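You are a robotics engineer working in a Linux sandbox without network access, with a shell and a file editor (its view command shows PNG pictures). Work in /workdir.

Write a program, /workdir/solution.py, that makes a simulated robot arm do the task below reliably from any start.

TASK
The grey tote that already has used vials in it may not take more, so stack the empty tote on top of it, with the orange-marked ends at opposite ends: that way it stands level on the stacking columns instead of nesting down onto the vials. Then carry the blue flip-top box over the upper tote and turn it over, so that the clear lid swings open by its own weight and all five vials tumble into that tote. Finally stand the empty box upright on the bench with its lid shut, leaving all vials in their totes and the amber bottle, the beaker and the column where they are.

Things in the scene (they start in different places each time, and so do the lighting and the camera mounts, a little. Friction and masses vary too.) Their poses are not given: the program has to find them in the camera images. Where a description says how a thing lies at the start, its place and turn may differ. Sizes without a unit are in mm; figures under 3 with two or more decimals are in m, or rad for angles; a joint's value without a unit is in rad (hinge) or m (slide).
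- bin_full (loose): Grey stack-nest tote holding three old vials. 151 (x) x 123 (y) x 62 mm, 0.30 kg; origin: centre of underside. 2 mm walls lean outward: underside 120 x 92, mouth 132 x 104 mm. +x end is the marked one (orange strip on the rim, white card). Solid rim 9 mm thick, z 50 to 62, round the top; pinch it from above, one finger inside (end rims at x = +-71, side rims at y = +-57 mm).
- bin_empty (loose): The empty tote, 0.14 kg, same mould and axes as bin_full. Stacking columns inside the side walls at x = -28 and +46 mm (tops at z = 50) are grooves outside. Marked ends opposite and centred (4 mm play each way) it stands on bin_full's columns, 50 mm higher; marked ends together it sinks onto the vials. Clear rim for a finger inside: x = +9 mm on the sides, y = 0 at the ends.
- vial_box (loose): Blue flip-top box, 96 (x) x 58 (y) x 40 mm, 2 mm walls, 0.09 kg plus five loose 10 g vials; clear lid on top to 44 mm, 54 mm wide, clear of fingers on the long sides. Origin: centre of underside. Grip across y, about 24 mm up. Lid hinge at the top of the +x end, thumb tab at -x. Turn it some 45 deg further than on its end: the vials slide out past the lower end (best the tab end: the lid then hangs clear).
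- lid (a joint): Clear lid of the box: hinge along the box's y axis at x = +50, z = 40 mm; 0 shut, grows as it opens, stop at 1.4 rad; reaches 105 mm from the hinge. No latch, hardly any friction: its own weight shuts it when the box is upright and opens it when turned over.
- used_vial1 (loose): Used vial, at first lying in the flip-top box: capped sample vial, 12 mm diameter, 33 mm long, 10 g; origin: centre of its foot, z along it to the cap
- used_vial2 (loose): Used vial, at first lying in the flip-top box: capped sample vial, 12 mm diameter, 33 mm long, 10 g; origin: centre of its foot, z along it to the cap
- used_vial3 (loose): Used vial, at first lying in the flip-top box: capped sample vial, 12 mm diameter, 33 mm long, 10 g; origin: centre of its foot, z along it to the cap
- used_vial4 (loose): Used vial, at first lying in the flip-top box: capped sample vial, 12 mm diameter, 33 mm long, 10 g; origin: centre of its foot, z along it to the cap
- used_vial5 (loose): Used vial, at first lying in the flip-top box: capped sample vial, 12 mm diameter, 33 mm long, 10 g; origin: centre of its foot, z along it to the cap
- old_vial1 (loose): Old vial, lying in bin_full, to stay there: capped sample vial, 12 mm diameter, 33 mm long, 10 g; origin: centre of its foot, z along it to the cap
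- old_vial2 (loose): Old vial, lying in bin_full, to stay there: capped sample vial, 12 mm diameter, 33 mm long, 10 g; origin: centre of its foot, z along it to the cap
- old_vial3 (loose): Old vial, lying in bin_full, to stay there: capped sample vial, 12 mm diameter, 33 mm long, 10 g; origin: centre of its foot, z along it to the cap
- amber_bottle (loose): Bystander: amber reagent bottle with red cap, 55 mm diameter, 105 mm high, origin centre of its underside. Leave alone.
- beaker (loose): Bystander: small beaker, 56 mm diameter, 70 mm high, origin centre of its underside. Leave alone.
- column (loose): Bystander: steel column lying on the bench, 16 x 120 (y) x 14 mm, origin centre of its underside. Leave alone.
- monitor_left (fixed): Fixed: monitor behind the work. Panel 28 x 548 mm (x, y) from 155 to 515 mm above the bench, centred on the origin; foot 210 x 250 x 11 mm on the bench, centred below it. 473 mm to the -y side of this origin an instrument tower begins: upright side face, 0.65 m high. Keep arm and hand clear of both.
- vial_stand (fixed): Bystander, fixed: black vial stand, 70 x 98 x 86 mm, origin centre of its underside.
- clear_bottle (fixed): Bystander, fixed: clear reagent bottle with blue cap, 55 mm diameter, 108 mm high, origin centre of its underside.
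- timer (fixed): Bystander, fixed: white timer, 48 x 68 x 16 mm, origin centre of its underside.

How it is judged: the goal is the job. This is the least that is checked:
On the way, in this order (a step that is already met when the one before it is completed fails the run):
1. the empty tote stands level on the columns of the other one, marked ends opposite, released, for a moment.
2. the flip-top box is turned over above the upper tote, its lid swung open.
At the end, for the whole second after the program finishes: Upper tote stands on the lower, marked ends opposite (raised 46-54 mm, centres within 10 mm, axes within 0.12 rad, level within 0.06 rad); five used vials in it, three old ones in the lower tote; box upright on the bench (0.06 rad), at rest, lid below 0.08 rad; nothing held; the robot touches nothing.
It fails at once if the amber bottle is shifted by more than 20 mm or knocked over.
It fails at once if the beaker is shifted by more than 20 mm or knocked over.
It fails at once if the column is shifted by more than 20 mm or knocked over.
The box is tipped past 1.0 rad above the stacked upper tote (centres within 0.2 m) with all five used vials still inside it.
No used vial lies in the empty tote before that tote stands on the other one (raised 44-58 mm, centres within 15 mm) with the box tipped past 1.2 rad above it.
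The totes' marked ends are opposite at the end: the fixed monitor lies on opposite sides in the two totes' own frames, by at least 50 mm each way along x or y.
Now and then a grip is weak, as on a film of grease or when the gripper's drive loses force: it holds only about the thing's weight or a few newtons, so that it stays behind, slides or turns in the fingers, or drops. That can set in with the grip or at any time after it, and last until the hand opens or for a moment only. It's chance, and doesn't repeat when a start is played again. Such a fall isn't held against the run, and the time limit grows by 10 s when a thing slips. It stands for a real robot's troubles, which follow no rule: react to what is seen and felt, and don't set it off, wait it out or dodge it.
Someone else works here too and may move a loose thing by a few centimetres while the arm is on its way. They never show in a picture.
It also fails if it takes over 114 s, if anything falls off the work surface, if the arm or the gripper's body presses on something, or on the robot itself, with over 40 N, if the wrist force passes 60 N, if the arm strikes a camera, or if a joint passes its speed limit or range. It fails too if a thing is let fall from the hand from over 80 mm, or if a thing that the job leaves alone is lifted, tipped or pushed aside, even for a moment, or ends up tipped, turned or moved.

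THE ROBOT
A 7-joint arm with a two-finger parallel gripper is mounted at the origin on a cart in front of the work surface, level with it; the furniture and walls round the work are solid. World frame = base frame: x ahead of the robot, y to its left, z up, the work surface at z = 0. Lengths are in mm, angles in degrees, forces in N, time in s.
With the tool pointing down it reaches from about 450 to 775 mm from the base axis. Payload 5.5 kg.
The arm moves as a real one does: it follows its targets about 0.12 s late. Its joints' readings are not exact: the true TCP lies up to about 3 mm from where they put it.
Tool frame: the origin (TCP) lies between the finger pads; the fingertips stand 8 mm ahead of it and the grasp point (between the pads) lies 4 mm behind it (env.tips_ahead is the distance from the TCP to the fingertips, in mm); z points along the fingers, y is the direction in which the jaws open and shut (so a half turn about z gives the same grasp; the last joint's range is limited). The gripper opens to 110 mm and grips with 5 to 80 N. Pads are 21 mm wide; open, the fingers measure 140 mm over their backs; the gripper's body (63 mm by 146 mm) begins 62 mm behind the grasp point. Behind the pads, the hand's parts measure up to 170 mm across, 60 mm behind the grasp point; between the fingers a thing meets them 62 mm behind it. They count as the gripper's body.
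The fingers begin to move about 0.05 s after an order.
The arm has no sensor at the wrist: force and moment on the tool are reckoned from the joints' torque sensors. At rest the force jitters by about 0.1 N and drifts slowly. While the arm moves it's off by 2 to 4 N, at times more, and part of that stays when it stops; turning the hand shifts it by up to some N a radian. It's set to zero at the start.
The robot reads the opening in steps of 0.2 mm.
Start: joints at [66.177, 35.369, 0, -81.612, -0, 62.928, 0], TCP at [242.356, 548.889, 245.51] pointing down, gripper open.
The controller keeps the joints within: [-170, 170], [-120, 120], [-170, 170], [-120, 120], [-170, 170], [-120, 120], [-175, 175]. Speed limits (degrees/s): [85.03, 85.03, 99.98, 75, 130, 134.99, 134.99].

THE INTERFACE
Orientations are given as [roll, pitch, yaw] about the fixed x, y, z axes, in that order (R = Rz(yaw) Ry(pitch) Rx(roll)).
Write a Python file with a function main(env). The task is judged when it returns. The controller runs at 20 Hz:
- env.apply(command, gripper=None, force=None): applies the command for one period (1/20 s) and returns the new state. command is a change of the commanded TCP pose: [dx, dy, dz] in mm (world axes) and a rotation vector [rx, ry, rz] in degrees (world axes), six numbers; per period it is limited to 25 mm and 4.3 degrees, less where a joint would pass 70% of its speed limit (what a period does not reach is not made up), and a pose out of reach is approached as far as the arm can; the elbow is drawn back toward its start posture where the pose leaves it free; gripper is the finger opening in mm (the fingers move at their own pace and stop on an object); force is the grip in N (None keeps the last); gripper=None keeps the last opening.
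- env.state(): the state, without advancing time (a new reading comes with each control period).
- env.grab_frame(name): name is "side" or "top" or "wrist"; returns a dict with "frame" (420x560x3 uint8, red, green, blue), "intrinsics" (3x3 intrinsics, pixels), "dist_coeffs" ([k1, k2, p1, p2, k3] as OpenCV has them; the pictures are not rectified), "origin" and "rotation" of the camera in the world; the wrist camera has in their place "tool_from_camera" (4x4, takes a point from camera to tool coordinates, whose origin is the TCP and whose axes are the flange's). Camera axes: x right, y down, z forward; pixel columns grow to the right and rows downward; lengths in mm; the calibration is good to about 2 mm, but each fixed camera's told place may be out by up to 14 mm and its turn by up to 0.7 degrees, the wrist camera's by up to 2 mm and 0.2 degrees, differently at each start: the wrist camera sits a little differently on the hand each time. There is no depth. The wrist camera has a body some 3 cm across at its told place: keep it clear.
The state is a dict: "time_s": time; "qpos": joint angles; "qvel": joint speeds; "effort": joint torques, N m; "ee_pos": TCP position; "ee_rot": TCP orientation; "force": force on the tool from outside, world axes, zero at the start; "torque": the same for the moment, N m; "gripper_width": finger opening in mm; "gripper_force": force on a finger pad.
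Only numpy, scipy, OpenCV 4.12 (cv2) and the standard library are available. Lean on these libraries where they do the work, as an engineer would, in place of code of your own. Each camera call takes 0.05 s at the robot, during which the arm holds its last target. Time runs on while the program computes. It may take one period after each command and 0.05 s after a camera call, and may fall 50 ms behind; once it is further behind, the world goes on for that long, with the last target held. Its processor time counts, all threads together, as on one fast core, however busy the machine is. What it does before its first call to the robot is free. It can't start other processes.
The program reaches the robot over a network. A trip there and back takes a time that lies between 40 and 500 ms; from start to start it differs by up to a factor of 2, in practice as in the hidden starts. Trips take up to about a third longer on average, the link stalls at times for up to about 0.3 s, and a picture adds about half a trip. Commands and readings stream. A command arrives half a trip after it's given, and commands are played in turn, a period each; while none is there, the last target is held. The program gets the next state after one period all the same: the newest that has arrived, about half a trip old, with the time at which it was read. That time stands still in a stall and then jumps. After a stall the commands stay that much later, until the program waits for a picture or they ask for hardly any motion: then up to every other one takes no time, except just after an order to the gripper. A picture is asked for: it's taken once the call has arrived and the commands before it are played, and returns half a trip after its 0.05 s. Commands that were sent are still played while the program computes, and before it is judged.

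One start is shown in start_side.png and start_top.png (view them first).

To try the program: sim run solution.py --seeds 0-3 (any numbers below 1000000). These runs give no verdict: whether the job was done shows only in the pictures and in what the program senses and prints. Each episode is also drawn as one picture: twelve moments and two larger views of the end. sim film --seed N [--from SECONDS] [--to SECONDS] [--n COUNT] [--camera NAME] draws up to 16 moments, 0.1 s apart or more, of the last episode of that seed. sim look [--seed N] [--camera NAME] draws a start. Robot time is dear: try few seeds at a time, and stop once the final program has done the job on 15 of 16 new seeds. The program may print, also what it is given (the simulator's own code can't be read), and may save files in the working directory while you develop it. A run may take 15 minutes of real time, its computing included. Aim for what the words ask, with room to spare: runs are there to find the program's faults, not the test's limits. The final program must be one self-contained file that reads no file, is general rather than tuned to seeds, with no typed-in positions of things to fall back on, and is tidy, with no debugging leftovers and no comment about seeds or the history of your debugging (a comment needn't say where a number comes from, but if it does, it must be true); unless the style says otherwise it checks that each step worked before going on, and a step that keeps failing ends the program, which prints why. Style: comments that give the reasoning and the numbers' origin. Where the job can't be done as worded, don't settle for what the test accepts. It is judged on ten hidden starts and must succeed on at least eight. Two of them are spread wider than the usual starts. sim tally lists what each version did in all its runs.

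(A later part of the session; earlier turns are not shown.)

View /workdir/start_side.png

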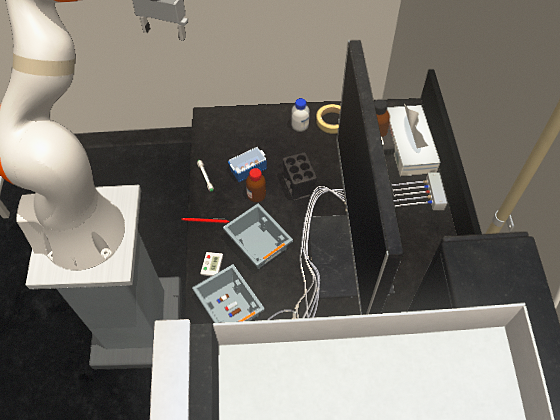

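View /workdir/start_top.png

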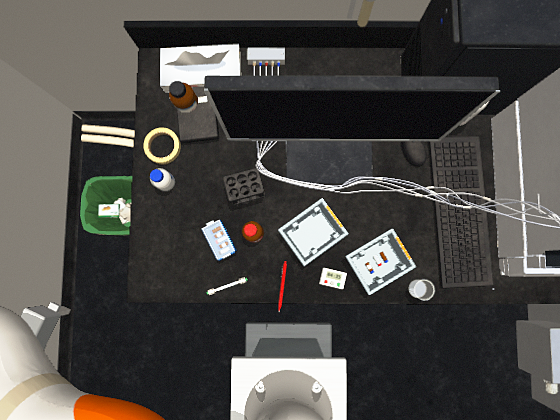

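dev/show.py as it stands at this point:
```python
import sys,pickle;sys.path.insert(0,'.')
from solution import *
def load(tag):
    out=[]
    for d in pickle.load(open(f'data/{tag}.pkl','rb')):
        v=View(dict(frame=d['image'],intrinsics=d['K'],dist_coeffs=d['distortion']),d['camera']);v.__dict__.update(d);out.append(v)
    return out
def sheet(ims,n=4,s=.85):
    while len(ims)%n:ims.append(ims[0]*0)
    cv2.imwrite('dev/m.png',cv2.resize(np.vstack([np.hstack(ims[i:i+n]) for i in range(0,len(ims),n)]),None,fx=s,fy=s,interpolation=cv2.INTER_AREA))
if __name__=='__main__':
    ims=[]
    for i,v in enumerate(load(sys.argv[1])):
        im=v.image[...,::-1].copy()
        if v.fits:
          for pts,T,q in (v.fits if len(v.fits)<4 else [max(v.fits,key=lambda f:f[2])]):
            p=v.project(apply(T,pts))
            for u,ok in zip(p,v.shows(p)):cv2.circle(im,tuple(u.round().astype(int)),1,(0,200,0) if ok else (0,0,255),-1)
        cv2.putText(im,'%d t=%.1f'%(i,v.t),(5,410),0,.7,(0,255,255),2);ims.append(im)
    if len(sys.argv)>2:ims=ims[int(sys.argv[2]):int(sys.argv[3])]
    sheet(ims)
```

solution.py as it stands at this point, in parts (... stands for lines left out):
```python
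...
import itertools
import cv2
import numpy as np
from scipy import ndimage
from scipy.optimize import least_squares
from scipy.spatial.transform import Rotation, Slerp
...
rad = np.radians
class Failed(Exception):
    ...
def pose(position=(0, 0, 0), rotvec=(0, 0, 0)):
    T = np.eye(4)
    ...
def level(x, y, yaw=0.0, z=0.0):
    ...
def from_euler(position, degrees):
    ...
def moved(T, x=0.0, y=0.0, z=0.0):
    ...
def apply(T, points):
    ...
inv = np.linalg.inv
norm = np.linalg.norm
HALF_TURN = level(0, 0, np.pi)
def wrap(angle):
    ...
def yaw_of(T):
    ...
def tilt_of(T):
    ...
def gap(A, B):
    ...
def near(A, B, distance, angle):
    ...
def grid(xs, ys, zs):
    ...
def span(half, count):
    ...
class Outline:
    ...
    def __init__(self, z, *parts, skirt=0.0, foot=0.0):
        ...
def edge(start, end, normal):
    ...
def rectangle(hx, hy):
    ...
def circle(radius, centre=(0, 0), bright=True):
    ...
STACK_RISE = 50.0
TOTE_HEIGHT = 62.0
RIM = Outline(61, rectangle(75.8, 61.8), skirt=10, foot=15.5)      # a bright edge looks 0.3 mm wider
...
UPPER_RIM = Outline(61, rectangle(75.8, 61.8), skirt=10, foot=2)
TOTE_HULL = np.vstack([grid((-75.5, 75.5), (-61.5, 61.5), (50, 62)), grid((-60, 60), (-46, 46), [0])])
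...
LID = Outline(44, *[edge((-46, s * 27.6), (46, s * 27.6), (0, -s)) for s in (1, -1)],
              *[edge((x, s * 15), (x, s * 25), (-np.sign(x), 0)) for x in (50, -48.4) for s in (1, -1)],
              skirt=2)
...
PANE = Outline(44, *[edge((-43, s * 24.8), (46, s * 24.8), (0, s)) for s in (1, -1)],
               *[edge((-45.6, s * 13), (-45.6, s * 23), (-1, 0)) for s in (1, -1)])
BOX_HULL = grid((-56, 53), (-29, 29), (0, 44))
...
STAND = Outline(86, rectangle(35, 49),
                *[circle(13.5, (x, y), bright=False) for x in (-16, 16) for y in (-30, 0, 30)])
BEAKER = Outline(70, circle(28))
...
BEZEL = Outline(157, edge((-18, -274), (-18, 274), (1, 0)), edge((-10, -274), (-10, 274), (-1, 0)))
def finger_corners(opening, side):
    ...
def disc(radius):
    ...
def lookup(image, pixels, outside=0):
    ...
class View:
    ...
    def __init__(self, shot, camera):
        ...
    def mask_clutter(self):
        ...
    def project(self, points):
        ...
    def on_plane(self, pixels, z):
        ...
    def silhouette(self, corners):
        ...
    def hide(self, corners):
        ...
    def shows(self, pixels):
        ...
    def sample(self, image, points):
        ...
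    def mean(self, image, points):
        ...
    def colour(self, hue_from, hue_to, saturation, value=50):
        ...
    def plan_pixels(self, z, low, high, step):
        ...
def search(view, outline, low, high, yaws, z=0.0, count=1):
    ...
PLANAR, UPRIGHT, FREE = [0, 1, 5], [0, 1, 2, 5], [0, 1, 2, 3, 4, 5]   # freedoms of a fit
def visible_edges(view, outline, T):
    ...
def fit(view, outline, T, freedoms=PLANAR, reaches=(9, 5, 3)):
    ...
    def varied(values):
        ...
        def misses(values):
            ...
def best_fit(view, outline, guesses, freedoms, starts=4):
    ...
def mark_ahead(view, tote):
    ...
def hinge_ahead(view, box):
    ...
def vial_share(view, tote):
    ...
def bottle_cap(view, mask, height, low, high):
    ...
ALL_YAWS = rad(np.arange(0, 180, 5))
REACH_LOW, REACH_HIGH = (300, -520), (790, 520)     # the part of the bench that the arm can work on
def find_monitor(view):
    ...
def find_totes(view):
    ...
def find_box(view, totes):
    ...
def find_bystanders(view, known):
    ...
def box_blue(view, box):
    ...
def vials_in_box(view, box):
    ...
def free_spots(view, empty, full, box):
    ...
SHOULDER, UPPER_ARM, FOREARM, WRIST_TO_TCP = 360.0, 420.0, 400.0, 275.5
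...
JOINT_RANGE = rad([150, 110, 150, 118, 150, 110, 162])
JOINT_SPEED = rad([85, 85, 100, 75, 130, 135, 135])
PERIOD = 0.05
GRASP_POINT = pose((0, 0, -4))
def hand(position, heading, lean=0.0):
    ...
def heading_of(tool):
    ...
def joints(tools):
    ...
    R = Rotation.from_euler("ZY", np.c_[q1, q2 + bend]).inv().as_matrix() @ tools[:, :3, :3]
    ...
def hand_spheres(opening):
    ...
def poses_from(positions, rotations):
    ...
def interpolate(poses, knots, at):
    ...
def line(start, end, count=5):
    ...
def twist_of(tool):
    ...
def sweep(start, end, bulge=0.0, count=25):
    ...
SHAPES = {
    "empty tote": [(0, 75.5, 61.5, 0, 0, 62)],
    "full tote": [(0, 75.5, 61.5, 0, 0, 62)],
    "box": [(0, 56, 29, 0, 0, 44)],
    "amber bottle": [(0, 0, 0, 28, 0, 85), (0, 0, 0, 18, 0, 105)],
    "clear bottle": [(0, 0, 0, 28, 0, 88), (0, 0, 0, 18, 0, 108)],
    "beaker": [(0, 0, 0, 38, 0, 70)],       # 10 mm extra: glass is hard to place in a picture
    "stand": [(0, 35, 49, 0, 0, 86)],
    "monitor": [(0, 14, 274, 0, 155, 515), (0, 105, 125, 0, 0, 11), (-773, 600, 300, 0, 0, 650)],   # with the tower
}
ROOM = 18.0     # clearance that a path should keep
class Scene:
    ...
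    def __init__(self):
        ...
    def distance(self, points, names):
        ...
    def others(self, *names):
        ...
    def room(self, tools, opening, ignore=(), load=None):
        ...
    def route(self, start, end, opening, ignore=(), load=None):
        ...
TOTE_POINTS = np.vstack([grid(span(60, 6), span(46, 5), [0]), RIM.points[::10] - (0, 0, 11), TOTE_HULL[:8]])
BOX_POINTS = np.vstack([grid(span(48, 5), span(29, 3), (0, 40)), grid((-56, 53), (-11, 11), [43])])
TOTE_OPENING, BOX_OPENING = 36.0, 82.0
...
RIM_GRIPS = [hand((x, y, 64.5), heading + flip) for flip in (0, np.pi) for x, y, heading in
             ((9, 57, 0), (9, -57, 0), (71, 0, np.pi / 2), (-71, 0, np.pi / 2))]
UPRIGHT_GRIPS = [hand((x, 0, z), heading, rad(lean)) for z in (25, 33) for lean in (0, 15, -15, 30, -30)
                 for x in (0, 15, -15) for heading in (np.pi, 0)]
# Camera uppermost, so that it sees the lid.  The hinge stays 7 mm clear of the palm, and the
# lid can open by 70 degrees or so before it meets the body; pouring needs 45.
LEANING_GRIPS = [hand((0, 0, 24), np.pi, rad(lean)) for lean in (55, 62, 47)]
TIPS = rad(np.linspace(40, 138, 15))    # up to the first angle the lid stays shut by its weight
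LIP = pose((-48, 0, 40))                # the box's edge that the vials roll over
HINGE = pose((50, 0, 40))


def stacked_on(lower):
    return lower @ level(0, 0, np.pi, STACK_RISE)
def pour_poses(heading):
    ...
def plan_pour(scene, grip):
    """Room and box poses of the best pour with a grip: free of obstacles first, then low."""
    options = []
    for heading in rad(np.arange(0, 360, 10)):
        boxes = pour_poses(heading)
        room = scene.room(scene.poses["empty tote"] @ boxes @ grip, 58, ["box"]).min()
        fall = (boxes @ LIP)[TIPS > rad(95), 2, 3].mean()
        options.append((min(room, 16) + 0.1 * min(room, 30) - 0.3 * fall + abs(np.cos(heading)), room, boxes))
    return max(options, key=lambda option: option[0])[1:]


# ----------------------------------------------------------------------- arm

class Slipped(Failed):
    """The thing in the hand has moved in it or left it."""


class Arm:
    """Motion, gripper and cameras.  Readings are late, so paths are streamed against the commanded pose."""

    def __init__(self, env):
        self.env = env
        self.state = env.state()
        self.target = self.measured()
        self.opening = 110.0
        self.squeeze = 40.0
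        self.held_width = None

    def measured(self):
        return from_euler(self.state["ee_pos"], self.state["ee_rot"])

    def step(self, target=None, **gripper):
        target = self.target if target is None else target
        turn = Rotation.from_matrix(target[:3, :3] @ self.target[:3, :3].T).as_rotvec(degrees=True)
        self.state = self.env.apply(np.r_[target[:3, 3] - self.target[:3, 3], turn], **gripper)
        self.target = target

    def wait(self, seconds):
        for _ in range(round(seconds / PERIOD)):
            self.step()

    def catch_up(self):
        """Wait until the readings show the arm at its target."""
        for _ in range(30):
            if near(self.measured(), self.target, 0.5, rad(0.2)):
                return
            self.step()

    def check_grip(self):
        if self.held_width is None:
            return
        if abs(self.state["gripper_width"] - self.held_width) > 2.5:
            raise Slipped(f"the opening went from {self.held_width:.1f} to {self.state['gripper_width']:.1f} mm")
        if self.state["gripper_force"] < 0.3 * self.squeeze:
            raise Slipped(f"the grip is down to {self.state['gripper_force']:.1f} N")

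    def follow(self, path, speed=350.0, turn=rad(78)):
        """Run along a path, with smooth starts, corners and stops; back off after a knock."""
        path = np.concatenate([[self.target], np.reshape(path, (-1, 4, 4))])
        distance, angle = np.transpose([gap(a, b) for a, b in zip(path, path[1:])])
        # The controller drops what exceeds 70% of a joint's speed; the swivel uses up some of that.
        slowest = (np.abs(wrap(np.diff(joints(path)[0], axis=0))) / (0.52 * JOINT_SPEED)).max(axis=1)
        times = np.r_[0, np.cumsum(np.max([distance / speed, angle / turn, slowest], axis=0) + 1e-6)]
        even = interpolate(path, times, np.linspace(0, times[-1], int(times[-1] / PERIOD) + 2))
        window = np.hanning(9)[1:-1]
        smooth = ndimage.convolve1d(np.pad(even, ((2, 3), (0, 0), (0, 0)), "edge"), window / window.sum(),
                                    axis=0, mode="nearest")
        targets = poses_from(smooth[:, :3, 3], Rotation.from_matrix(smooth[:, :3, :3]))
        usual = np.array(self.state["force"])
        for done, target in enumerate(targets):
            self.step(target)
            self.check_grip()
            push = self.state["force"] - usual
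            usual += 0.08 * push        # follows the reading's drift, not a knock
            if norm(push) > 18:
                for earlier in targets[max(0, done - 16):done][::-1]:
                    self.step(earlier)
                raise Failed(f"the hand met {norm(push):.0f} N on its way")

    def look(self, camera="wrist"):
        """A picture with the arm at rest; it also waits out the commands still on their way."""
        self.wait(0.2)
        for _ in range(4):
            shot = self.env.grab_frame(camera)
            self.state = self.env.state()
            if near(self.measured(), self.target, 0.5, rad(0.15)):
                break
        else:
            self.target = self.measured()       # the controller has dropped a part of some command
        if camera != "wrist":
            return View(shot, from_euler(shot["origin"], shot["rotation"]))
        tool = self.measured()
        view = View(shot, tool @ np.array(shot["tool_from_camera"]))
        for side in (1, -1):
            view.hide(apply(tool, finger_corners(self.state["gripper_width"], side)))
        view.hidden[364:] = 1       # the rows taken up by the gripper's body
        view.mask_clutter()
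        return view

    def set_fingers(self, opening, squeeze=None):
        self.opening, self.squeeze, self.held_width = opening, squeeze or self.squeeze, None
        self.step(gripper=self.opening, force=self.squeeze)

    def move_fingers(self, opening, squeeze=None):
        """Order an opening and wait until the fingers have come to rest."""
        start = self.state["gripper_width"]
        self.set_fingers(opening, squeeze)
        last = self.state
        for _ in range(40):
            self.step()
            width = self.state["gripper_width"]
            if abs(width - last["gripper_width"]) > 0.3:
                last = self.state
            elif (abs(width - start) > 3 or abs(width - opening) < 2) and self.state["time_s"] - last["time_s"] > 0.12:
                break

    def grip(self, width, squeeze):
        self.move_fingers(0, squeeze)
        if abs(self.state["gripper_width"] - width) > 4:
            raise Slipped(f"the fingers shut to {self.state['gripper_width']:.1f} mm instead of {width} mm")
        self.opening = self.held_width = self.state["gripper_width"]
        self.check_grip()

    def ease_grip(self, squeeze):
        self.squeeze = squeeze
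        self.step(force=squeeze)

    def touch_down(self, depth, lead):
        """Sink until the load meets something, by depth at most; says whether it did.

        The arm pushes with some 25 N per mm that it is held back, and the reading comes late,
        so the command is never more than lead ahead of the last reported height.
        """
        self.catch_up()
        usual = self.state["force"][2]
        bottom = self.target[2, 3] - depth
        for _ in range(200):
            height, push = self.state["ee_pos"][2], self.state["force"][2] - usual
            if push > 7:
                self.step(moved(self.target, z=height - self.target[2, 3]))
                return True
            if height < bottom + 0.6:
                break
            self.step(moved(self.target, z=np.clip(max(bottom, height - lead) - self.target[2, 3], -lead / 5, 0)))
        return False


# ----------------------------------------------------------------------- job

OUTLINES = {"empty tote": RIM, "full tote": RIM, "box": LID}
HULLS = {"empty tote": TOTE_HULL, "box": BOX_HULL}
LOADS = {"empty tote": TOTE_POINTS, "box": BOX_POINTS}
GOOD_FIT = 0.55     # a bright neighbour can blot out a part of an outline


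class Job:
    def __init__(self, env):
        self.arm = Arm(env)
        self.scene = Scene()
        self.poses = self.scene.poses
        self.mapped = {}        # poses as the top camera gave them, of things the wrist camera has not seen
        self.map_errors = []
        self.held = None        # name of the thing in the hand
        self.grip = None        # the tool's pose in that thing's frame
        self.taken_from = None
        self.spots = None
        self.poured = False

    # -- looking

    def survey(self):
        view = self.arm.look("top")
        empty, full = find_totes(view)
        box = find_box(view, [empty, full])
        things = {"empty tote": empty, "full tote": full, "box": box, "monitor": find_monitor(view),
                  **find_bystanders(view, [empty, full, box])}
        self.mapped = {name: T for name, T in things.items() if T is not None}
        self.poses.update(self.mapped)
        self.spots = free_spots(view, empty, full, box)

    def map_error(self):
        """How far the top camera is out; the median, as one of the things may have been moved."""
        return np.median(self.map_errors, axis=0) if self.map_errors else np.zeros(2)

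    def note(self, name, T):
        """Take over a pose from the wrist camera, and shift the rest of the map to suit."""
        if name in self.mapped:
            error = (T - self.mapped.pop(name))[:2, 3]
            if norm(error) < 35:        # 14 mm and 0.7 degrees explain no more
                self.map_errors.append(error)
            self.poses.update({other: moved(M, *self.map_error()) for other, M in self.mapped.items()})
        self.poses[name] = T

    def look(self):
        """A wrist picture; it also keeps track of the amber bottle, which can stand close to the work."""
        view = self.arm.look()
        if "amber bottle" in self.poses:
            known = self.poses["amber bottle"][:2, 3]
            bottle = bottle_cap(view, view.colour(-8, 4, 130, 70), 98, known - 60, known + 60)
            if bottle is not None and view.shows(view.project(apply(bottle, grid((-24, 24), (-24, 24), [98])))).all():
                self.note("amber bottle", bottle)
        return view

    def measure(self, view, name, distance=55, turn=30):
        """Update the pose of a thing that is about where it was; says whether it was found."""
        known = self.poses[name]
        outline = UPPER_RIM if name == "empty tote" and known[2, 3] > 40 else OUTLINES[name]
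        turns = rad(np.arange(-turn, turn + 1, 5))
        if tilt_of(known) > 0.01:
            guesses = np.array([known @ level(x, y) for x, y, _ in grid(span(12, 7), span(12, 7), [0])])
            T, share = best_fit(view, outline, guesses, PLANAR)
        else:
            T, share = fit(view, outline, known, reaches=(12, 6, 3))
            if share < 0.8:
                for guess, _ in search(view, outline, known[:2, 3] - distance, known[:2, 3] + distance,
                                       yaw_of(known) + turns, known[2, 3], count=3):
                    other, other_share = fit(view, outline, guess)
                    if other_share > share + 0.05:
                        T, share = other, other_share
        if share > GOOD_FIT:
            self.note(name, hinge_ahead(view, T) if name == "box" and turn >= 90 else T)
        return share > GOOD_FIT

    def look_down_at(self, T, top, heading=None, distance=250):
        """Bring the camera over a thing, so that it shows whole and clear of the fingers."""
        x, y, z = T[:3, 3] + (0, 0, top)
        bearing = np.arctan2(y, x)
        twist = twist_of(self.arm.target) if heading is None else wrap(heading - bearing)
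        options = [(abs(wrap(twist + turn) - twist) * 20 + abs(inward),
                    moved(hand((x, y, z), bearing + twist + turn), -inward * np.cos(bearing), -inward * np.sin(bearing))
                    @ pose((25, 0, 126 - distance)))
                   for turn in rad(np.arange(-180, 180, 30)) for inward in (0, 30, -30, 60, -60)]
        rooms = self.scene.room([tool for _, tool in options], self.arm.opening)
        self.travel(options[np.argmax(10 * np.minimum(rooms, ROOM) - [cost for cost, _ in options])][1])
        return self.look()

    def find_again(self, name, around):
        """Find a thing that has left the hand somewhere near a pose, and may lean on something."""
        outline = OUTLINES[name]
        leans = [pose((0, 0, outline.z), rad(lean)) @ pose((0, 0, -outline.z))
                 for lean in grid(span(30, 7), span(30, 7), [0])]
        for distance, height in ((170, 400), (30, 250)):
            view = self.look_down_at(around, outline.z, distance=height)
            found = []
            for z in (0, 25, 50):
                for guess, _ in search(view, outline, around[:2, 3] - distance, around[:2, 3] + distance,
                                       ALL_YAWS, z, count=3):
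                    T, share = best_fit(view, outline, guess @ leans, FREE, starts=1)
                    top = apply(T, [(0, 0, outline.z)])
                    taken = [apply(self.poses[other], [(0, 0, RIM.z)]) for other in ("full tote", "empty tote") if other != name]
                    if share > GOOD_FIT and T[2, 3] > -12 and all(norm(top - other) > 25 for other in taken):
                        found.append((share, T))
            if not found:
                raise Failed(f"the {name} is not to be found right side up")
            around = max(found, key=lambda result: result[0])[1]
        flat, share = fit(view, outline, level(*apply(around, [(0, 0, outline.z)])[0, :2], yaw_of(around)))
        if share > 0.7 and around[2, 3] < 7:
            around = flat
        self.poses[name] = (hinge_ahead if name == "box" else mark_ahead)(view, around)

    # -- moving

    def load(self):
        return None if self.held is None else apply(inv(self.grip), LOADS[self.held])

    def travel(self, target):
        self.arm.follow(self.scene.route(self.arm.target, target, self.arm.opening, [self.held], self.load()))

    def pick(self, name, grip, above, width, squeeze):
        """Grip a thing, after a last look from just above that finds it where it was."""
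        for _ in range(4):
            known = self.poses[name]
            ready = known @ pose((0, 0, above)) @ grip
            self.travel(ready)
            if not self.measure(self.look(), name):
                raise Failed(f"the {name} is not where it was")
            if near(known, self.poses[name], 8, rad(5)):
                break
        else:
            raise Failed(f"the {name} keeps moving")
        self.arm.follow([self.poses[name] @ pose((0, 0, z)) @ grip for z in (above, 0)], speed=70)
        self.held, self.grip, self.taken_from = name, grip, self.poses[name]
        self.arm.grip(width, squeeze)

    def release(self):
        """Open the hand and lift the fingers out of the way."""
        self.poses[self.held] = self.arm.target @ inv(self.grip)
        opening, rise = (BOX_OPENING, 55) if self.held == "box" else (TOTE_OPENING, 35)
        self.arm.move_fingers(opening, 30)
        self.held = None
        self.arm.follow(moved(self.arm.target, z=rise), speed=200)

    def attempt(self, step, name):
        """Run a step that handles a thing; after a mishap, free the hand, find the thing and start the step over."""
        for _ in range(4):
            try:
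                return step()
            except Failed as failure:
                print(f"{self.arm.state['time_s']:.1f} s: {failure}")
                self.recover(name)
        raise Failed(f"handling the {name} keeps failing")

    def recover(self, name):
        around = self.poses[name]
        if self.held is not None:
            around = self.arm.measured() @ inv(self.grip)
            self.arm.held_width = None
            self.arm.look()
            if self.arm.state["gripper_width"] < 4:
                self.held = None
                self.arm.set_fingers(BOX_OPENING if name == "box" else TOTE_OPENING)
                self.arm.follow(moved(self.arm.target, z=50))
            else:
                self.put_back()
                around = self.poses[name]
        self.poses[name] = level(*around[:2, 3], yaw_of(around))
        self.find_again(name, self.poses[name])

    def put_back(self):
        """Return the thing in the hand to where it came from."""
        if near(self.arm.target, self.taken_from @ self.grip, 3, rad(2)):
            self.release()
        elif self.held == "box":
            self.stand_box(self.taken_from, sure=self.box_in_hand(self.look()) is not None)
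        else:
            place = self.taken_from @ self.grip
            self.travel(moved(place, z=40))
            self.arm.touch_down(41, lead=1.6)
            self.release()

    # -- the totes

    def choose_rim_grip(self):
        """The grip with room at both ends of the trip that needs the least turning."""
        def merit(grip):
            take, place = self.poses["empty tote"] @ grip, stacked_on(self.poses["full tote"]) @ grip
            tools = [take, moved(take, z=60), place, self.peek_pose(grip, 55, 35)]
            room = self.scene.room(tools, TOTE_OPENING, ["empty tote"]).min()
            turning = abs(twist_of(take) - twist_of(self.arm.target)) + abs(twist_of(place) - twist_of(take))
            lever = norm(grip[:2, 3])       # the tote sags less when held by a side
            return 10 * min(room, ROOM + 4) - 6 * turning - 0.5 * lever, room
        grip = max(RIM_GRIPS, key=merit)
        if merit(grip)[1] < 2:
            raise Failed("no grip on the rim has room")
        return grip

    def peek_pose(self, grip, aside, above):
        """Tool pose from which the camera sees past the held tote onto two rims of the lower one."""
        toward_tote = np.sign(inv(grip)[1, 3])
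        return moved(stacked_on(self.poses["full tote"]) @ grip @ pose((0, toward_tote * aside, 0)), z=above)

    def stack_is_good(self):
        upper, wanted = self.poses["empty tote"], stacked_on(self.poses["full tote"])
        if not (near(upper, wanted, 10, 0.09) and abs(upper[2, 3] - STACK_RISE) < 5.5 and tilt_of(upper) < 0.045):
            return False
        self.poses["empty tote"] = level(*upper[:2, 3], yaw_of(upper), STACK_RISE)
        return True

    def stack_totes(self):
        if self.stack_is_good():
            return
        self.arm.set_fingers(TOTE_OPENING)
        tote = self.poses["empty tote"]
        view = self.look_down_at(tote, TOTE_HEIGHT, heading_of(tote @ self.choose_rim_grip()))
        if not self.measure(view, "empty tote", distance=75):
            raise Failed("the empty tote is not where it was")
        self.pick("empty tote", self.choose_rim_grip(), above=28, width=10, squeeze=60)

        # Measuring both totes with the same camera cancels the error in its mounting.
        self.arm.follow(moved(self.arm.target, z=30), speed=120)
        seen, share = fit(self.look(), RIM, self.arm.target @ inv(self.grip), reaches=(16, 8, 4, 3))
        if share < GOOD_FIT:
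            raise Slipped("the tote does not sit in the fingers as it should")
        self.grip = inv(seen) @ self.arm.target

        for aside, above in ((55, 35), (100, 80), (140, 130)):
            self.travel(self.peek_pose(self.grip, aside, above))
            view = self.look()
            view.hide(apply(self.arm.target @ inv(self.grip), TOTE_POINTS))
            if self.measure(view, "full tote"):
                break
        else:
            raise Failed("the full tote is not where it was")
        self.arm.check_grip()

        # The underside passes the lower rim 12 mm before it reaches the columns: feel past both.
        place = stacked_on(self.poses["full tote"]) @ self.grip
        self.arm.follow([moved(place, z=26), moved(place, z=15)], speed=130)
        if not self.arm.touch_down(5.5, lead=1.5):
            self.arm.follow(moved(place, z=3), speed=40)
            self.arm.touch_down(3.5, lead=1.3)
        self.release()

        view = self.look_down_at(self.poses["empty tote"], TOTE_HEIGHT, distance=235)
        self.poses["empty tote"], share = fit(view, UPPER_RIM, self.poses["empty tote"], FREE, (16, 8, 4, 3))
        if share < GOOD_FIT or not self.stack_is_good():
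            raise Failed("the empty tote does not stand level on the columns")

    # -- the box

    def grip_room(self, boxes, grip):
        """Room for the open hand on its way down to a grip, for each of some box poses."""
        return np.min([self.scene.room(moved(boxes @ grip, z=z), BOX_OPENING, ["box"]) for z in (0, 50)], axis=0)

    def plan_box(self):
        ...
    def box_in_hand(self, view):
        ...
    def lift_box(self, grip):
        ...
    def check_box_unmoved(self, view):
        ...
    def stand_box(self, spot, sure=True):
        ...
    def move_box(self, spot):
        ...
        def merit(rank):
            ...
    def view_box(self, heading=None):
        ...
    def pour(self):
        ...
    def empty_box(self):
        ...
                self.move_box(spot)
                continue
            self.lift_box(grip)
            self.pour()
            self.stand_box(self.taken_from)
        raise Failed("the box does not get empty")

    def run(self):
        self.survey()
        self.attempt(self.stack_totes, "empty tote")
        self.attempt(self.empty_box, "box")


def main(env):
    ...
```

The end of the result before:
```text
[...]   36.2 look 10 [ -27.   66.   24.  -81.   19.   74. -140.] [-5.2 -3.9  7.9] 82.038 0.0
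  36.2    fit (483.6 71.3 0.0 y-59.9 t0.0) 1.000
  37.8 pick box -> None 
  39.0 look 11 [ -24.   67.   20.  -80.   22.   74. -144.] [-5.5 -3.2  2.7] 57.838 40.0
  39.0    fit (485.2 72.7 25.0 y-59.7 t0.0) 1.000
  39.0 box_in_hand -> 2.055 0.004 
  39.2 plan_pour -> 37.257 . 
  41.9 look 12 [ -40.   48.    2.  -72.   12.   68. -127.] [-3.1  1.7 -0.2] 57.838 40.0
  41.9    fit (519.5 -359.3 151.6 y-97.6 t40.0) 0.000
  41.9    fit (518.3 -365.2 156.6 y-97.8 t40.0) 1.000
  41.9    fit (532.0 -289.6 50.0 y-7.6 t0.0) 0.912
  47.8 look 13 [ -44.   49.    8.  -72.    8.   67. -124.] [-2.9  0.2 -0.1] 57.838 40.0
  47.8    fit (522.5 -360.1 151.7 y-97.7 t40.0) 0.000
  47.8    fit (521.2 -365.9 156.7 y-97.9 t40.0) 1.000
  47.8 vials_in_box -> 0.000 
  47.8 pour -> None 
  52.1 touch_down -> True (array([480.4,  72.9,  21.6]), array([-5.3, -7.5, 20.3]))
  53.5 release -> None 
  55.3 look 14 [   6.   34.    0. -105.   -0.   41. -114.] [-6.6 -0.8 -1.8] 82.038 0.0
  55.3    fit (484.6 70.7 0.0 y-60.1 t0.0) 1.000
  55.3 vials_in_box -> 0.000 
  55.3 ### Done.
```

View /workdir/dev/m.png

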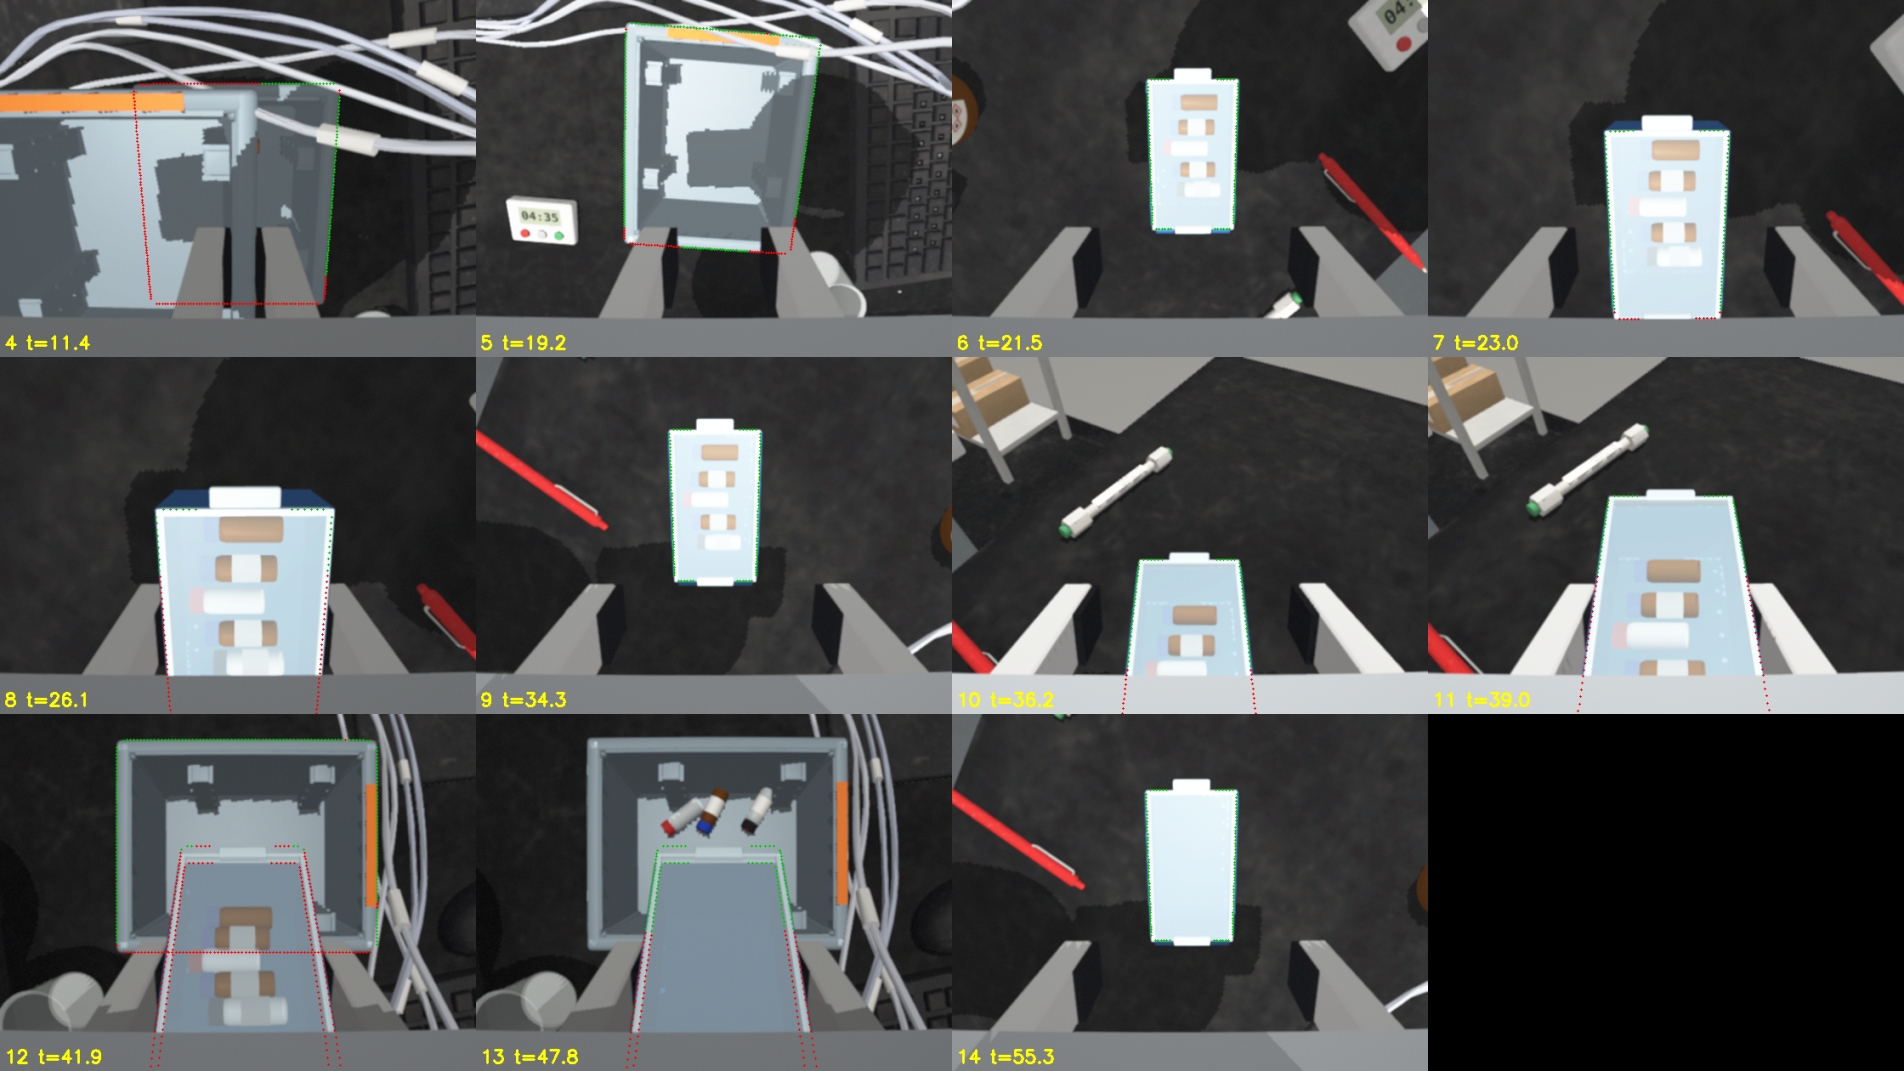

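```bash
cd /workdir; sim film --seed 0 --from 42.8 --to 46.5 --n 16 --camera wrist
```

View /workdir/pics/film_7_0.png

```text
picture: /workdir/pics/part_0_0.png
```

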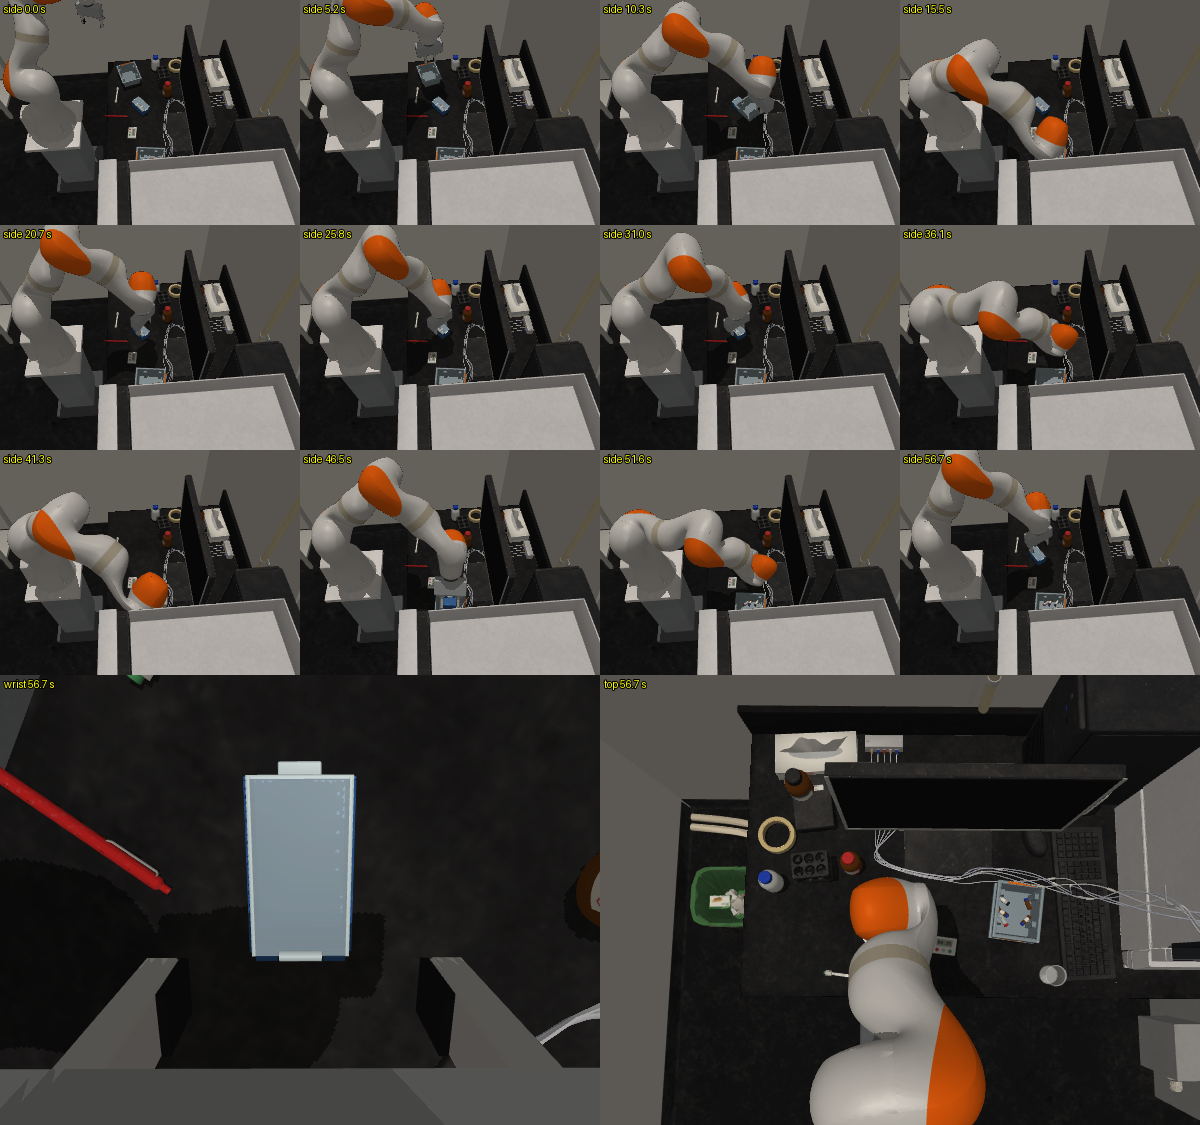

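View /workdir/pics/part_0_0.png

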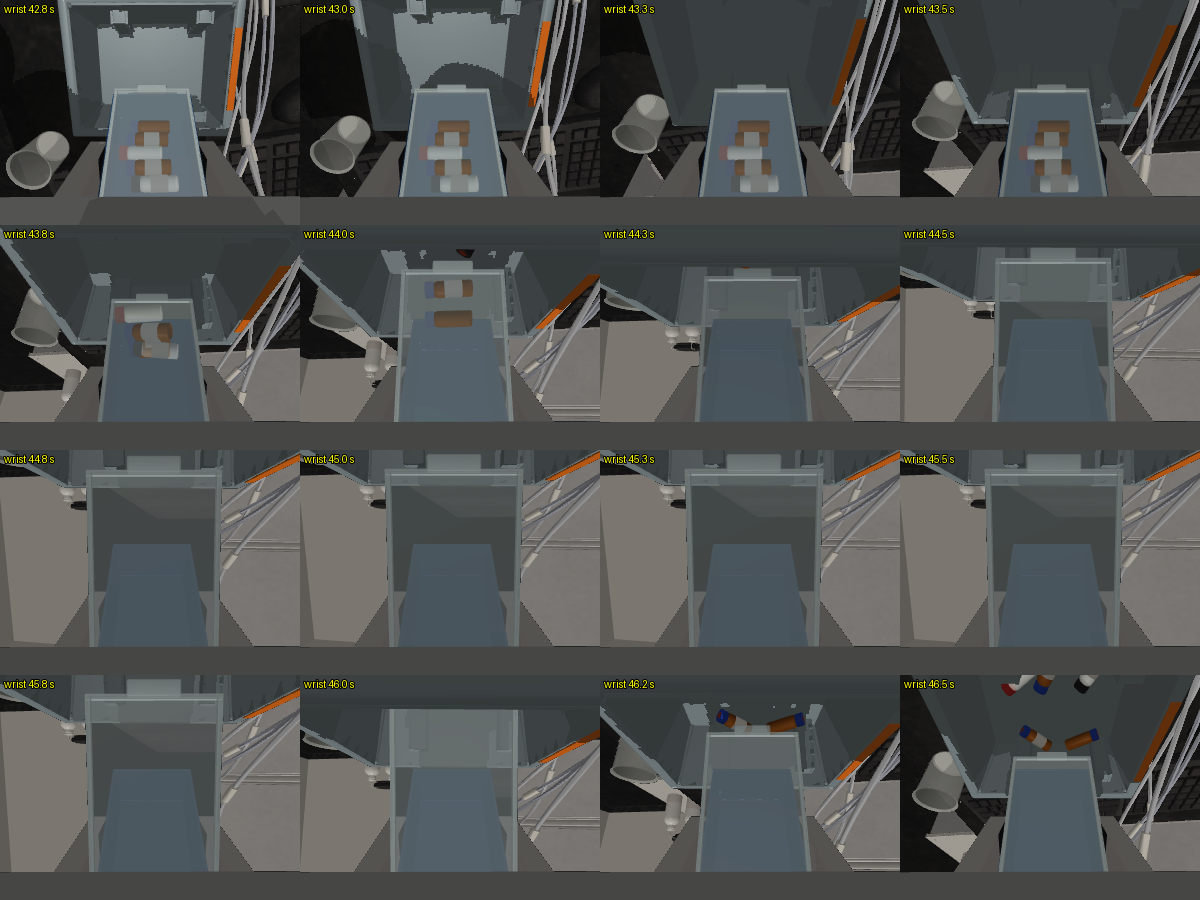

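```bash
cd /workdir; python3 - <<'E'
exec(open('dev/ed.py').read())
R("np.linspace(40, 138, 15)","np.linspace(40, 140, 15)")
R('''    def run(self):''','''    def check_stack(self):
        view = self.look_down_at(self.poses["empty tote"], TOTE_HEIGHT, distance=235)
        self.poses["empty tote"], share = fit(view, UPPER_RIM, self.poses["empty tote"], FREE, (16, 8, 4, 3))
        if share < GOOD_FIT or not self.stack_is_good():
            raise Failed("the upper tote does not stand level on the columns")
        return view

    def run(self):''')
B('''
        view = self.look_down_at(self.poses["empty tote"], TOTE_HEIGHT, distance=235)''','''
    # -- the box''','''        self.check_stack()
''')
R('''        self.attempt(self.empty_box, "box")
''','''        self.attempt(self.empty_box, "box")
        self.check_stack()
''')
W()
E
cat > dev/go.sh <<'E'
#!/bin/bash
sim run ${2:-dev/wrap.py} --seeds $1 > data/last.txt; cat data/last.txt >> data/all.txt
grep -v -e printed -e drawn data/last.txt | sed 's/(forces smoothed.*limit)//'
python3 - <<'P'
import re,sys;sys.path.insert(0,'dev')
from show import *
ims=[]
for s,t in re.findall(r'seed (\d+): (?:(?!\nseed ).)*?tag (\d+)',open('data/last.txt').read(),re.S):
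    V=load(t)
    for v in V[-2:]:
        im=v.image[:330,100:460,::-1].copy();cv2.putText(im,s,(5,25),0,.8,(0,255,255),2);ims.append(im)
sheet(ims,4,1.25)
P
E
chmod +x dev/go.sh; time dev/go.sh 1-8
```

View /workdir/dev/m.png

```text
seed 1: ran (58.71 s, 2.92 s of it while the program computed)
  peaks : {'wrist_N': 21.25, 'joint_speed': 0.69}
    Done.
    tag 40371 ended at 57.25
seed 2: ran (101.84 s, 9.11 s of it while the program computed)
  peaks : {'wrist_N': 22.72, 'joint_speed': 0.61}; upsets: ['bin_empty was moved 19 mm at 4.8 s']
    36.1 s: there is no free path
    51.4 s: there is no free path
    66.2 s: there is no free path
    91.2 s: there is no free path
    Giving up: handling the box keeps failing.
    tag 39699 ended at 100.4583
seed 3: ran (82.97 s, 6.45 s of it while the program computed)
  peaks : {'wrist_N': 21.27, 'joint_speed': 0.7}; upsets: ['bin_empty was moved 25 mm at 5.1 s']
    10.2 s: the opening went from 9.9 to 5.1 mm
    47.0 s: the grip is down to 11.8 N
    Done.
    tag 41131 ended at 81.4833
seed 4: ran (106.87 s, 8.71 s of it while the program computed)
  peaks : {'wrist_N': 23.97, 'joint_speed': 0.55}
    38.2 s: there is no free path
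    54.0 s: there is no free path
    80.1 s: there is no free path
    95.5 s: there is no free path
    Giving up: handling the box keeps failing.
    tag 40754 ended at 105.4083
seed 5: ran (111.05 s, 9.31 s of it while the program computed)
  peaks : {'wrist_N': 19.23, 'joint_speed': 0.55}
    40.1 s: the stack is not where it was
    59.6 s: the stack is not where it was
    79.0 s: the stack is not where it was
    98.7 s: the stack is not where it was
    Giving up: handling the box keeps failing.
    tag 38447 ended at 109.675
seed 6: ran (61.65 s, 2.98 s of it while the program computed)
  peaks : {'wrist_N': 19.57, 'joint_speed': 0.55}
    Done.
    tag 38872 ended at 60.1917
seed 7: ran (68.15 s, 4.46 s of it while the program computed)
  peaks : {'wrist_N': 22.22, 'joint_speed': 0.62}
    25.4 s: the grip is down to 9.1 N
    Done.
    tag 40302 ended at 66.6917
seed 8: ran (99.5 s, 9.0 s of it while the program computed)
  peaks : {'wrist_N': 20.11, 'joint_speed': 0.66}; upsets: ['bin_empty was moved 16 mm at 5.7 s']
    27.7 s: the stack is not where it was
    46.9 s: the stack is not where it was
    66.8 s: the stack is not where it was
    86.7 s: the stack is not where it was
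    Giving up: handling the box keeps failing.
    tag 38317 ended at 98.125
8 run

real	4m41.717s
user	0m1.283s
sys	0m0.202s
```

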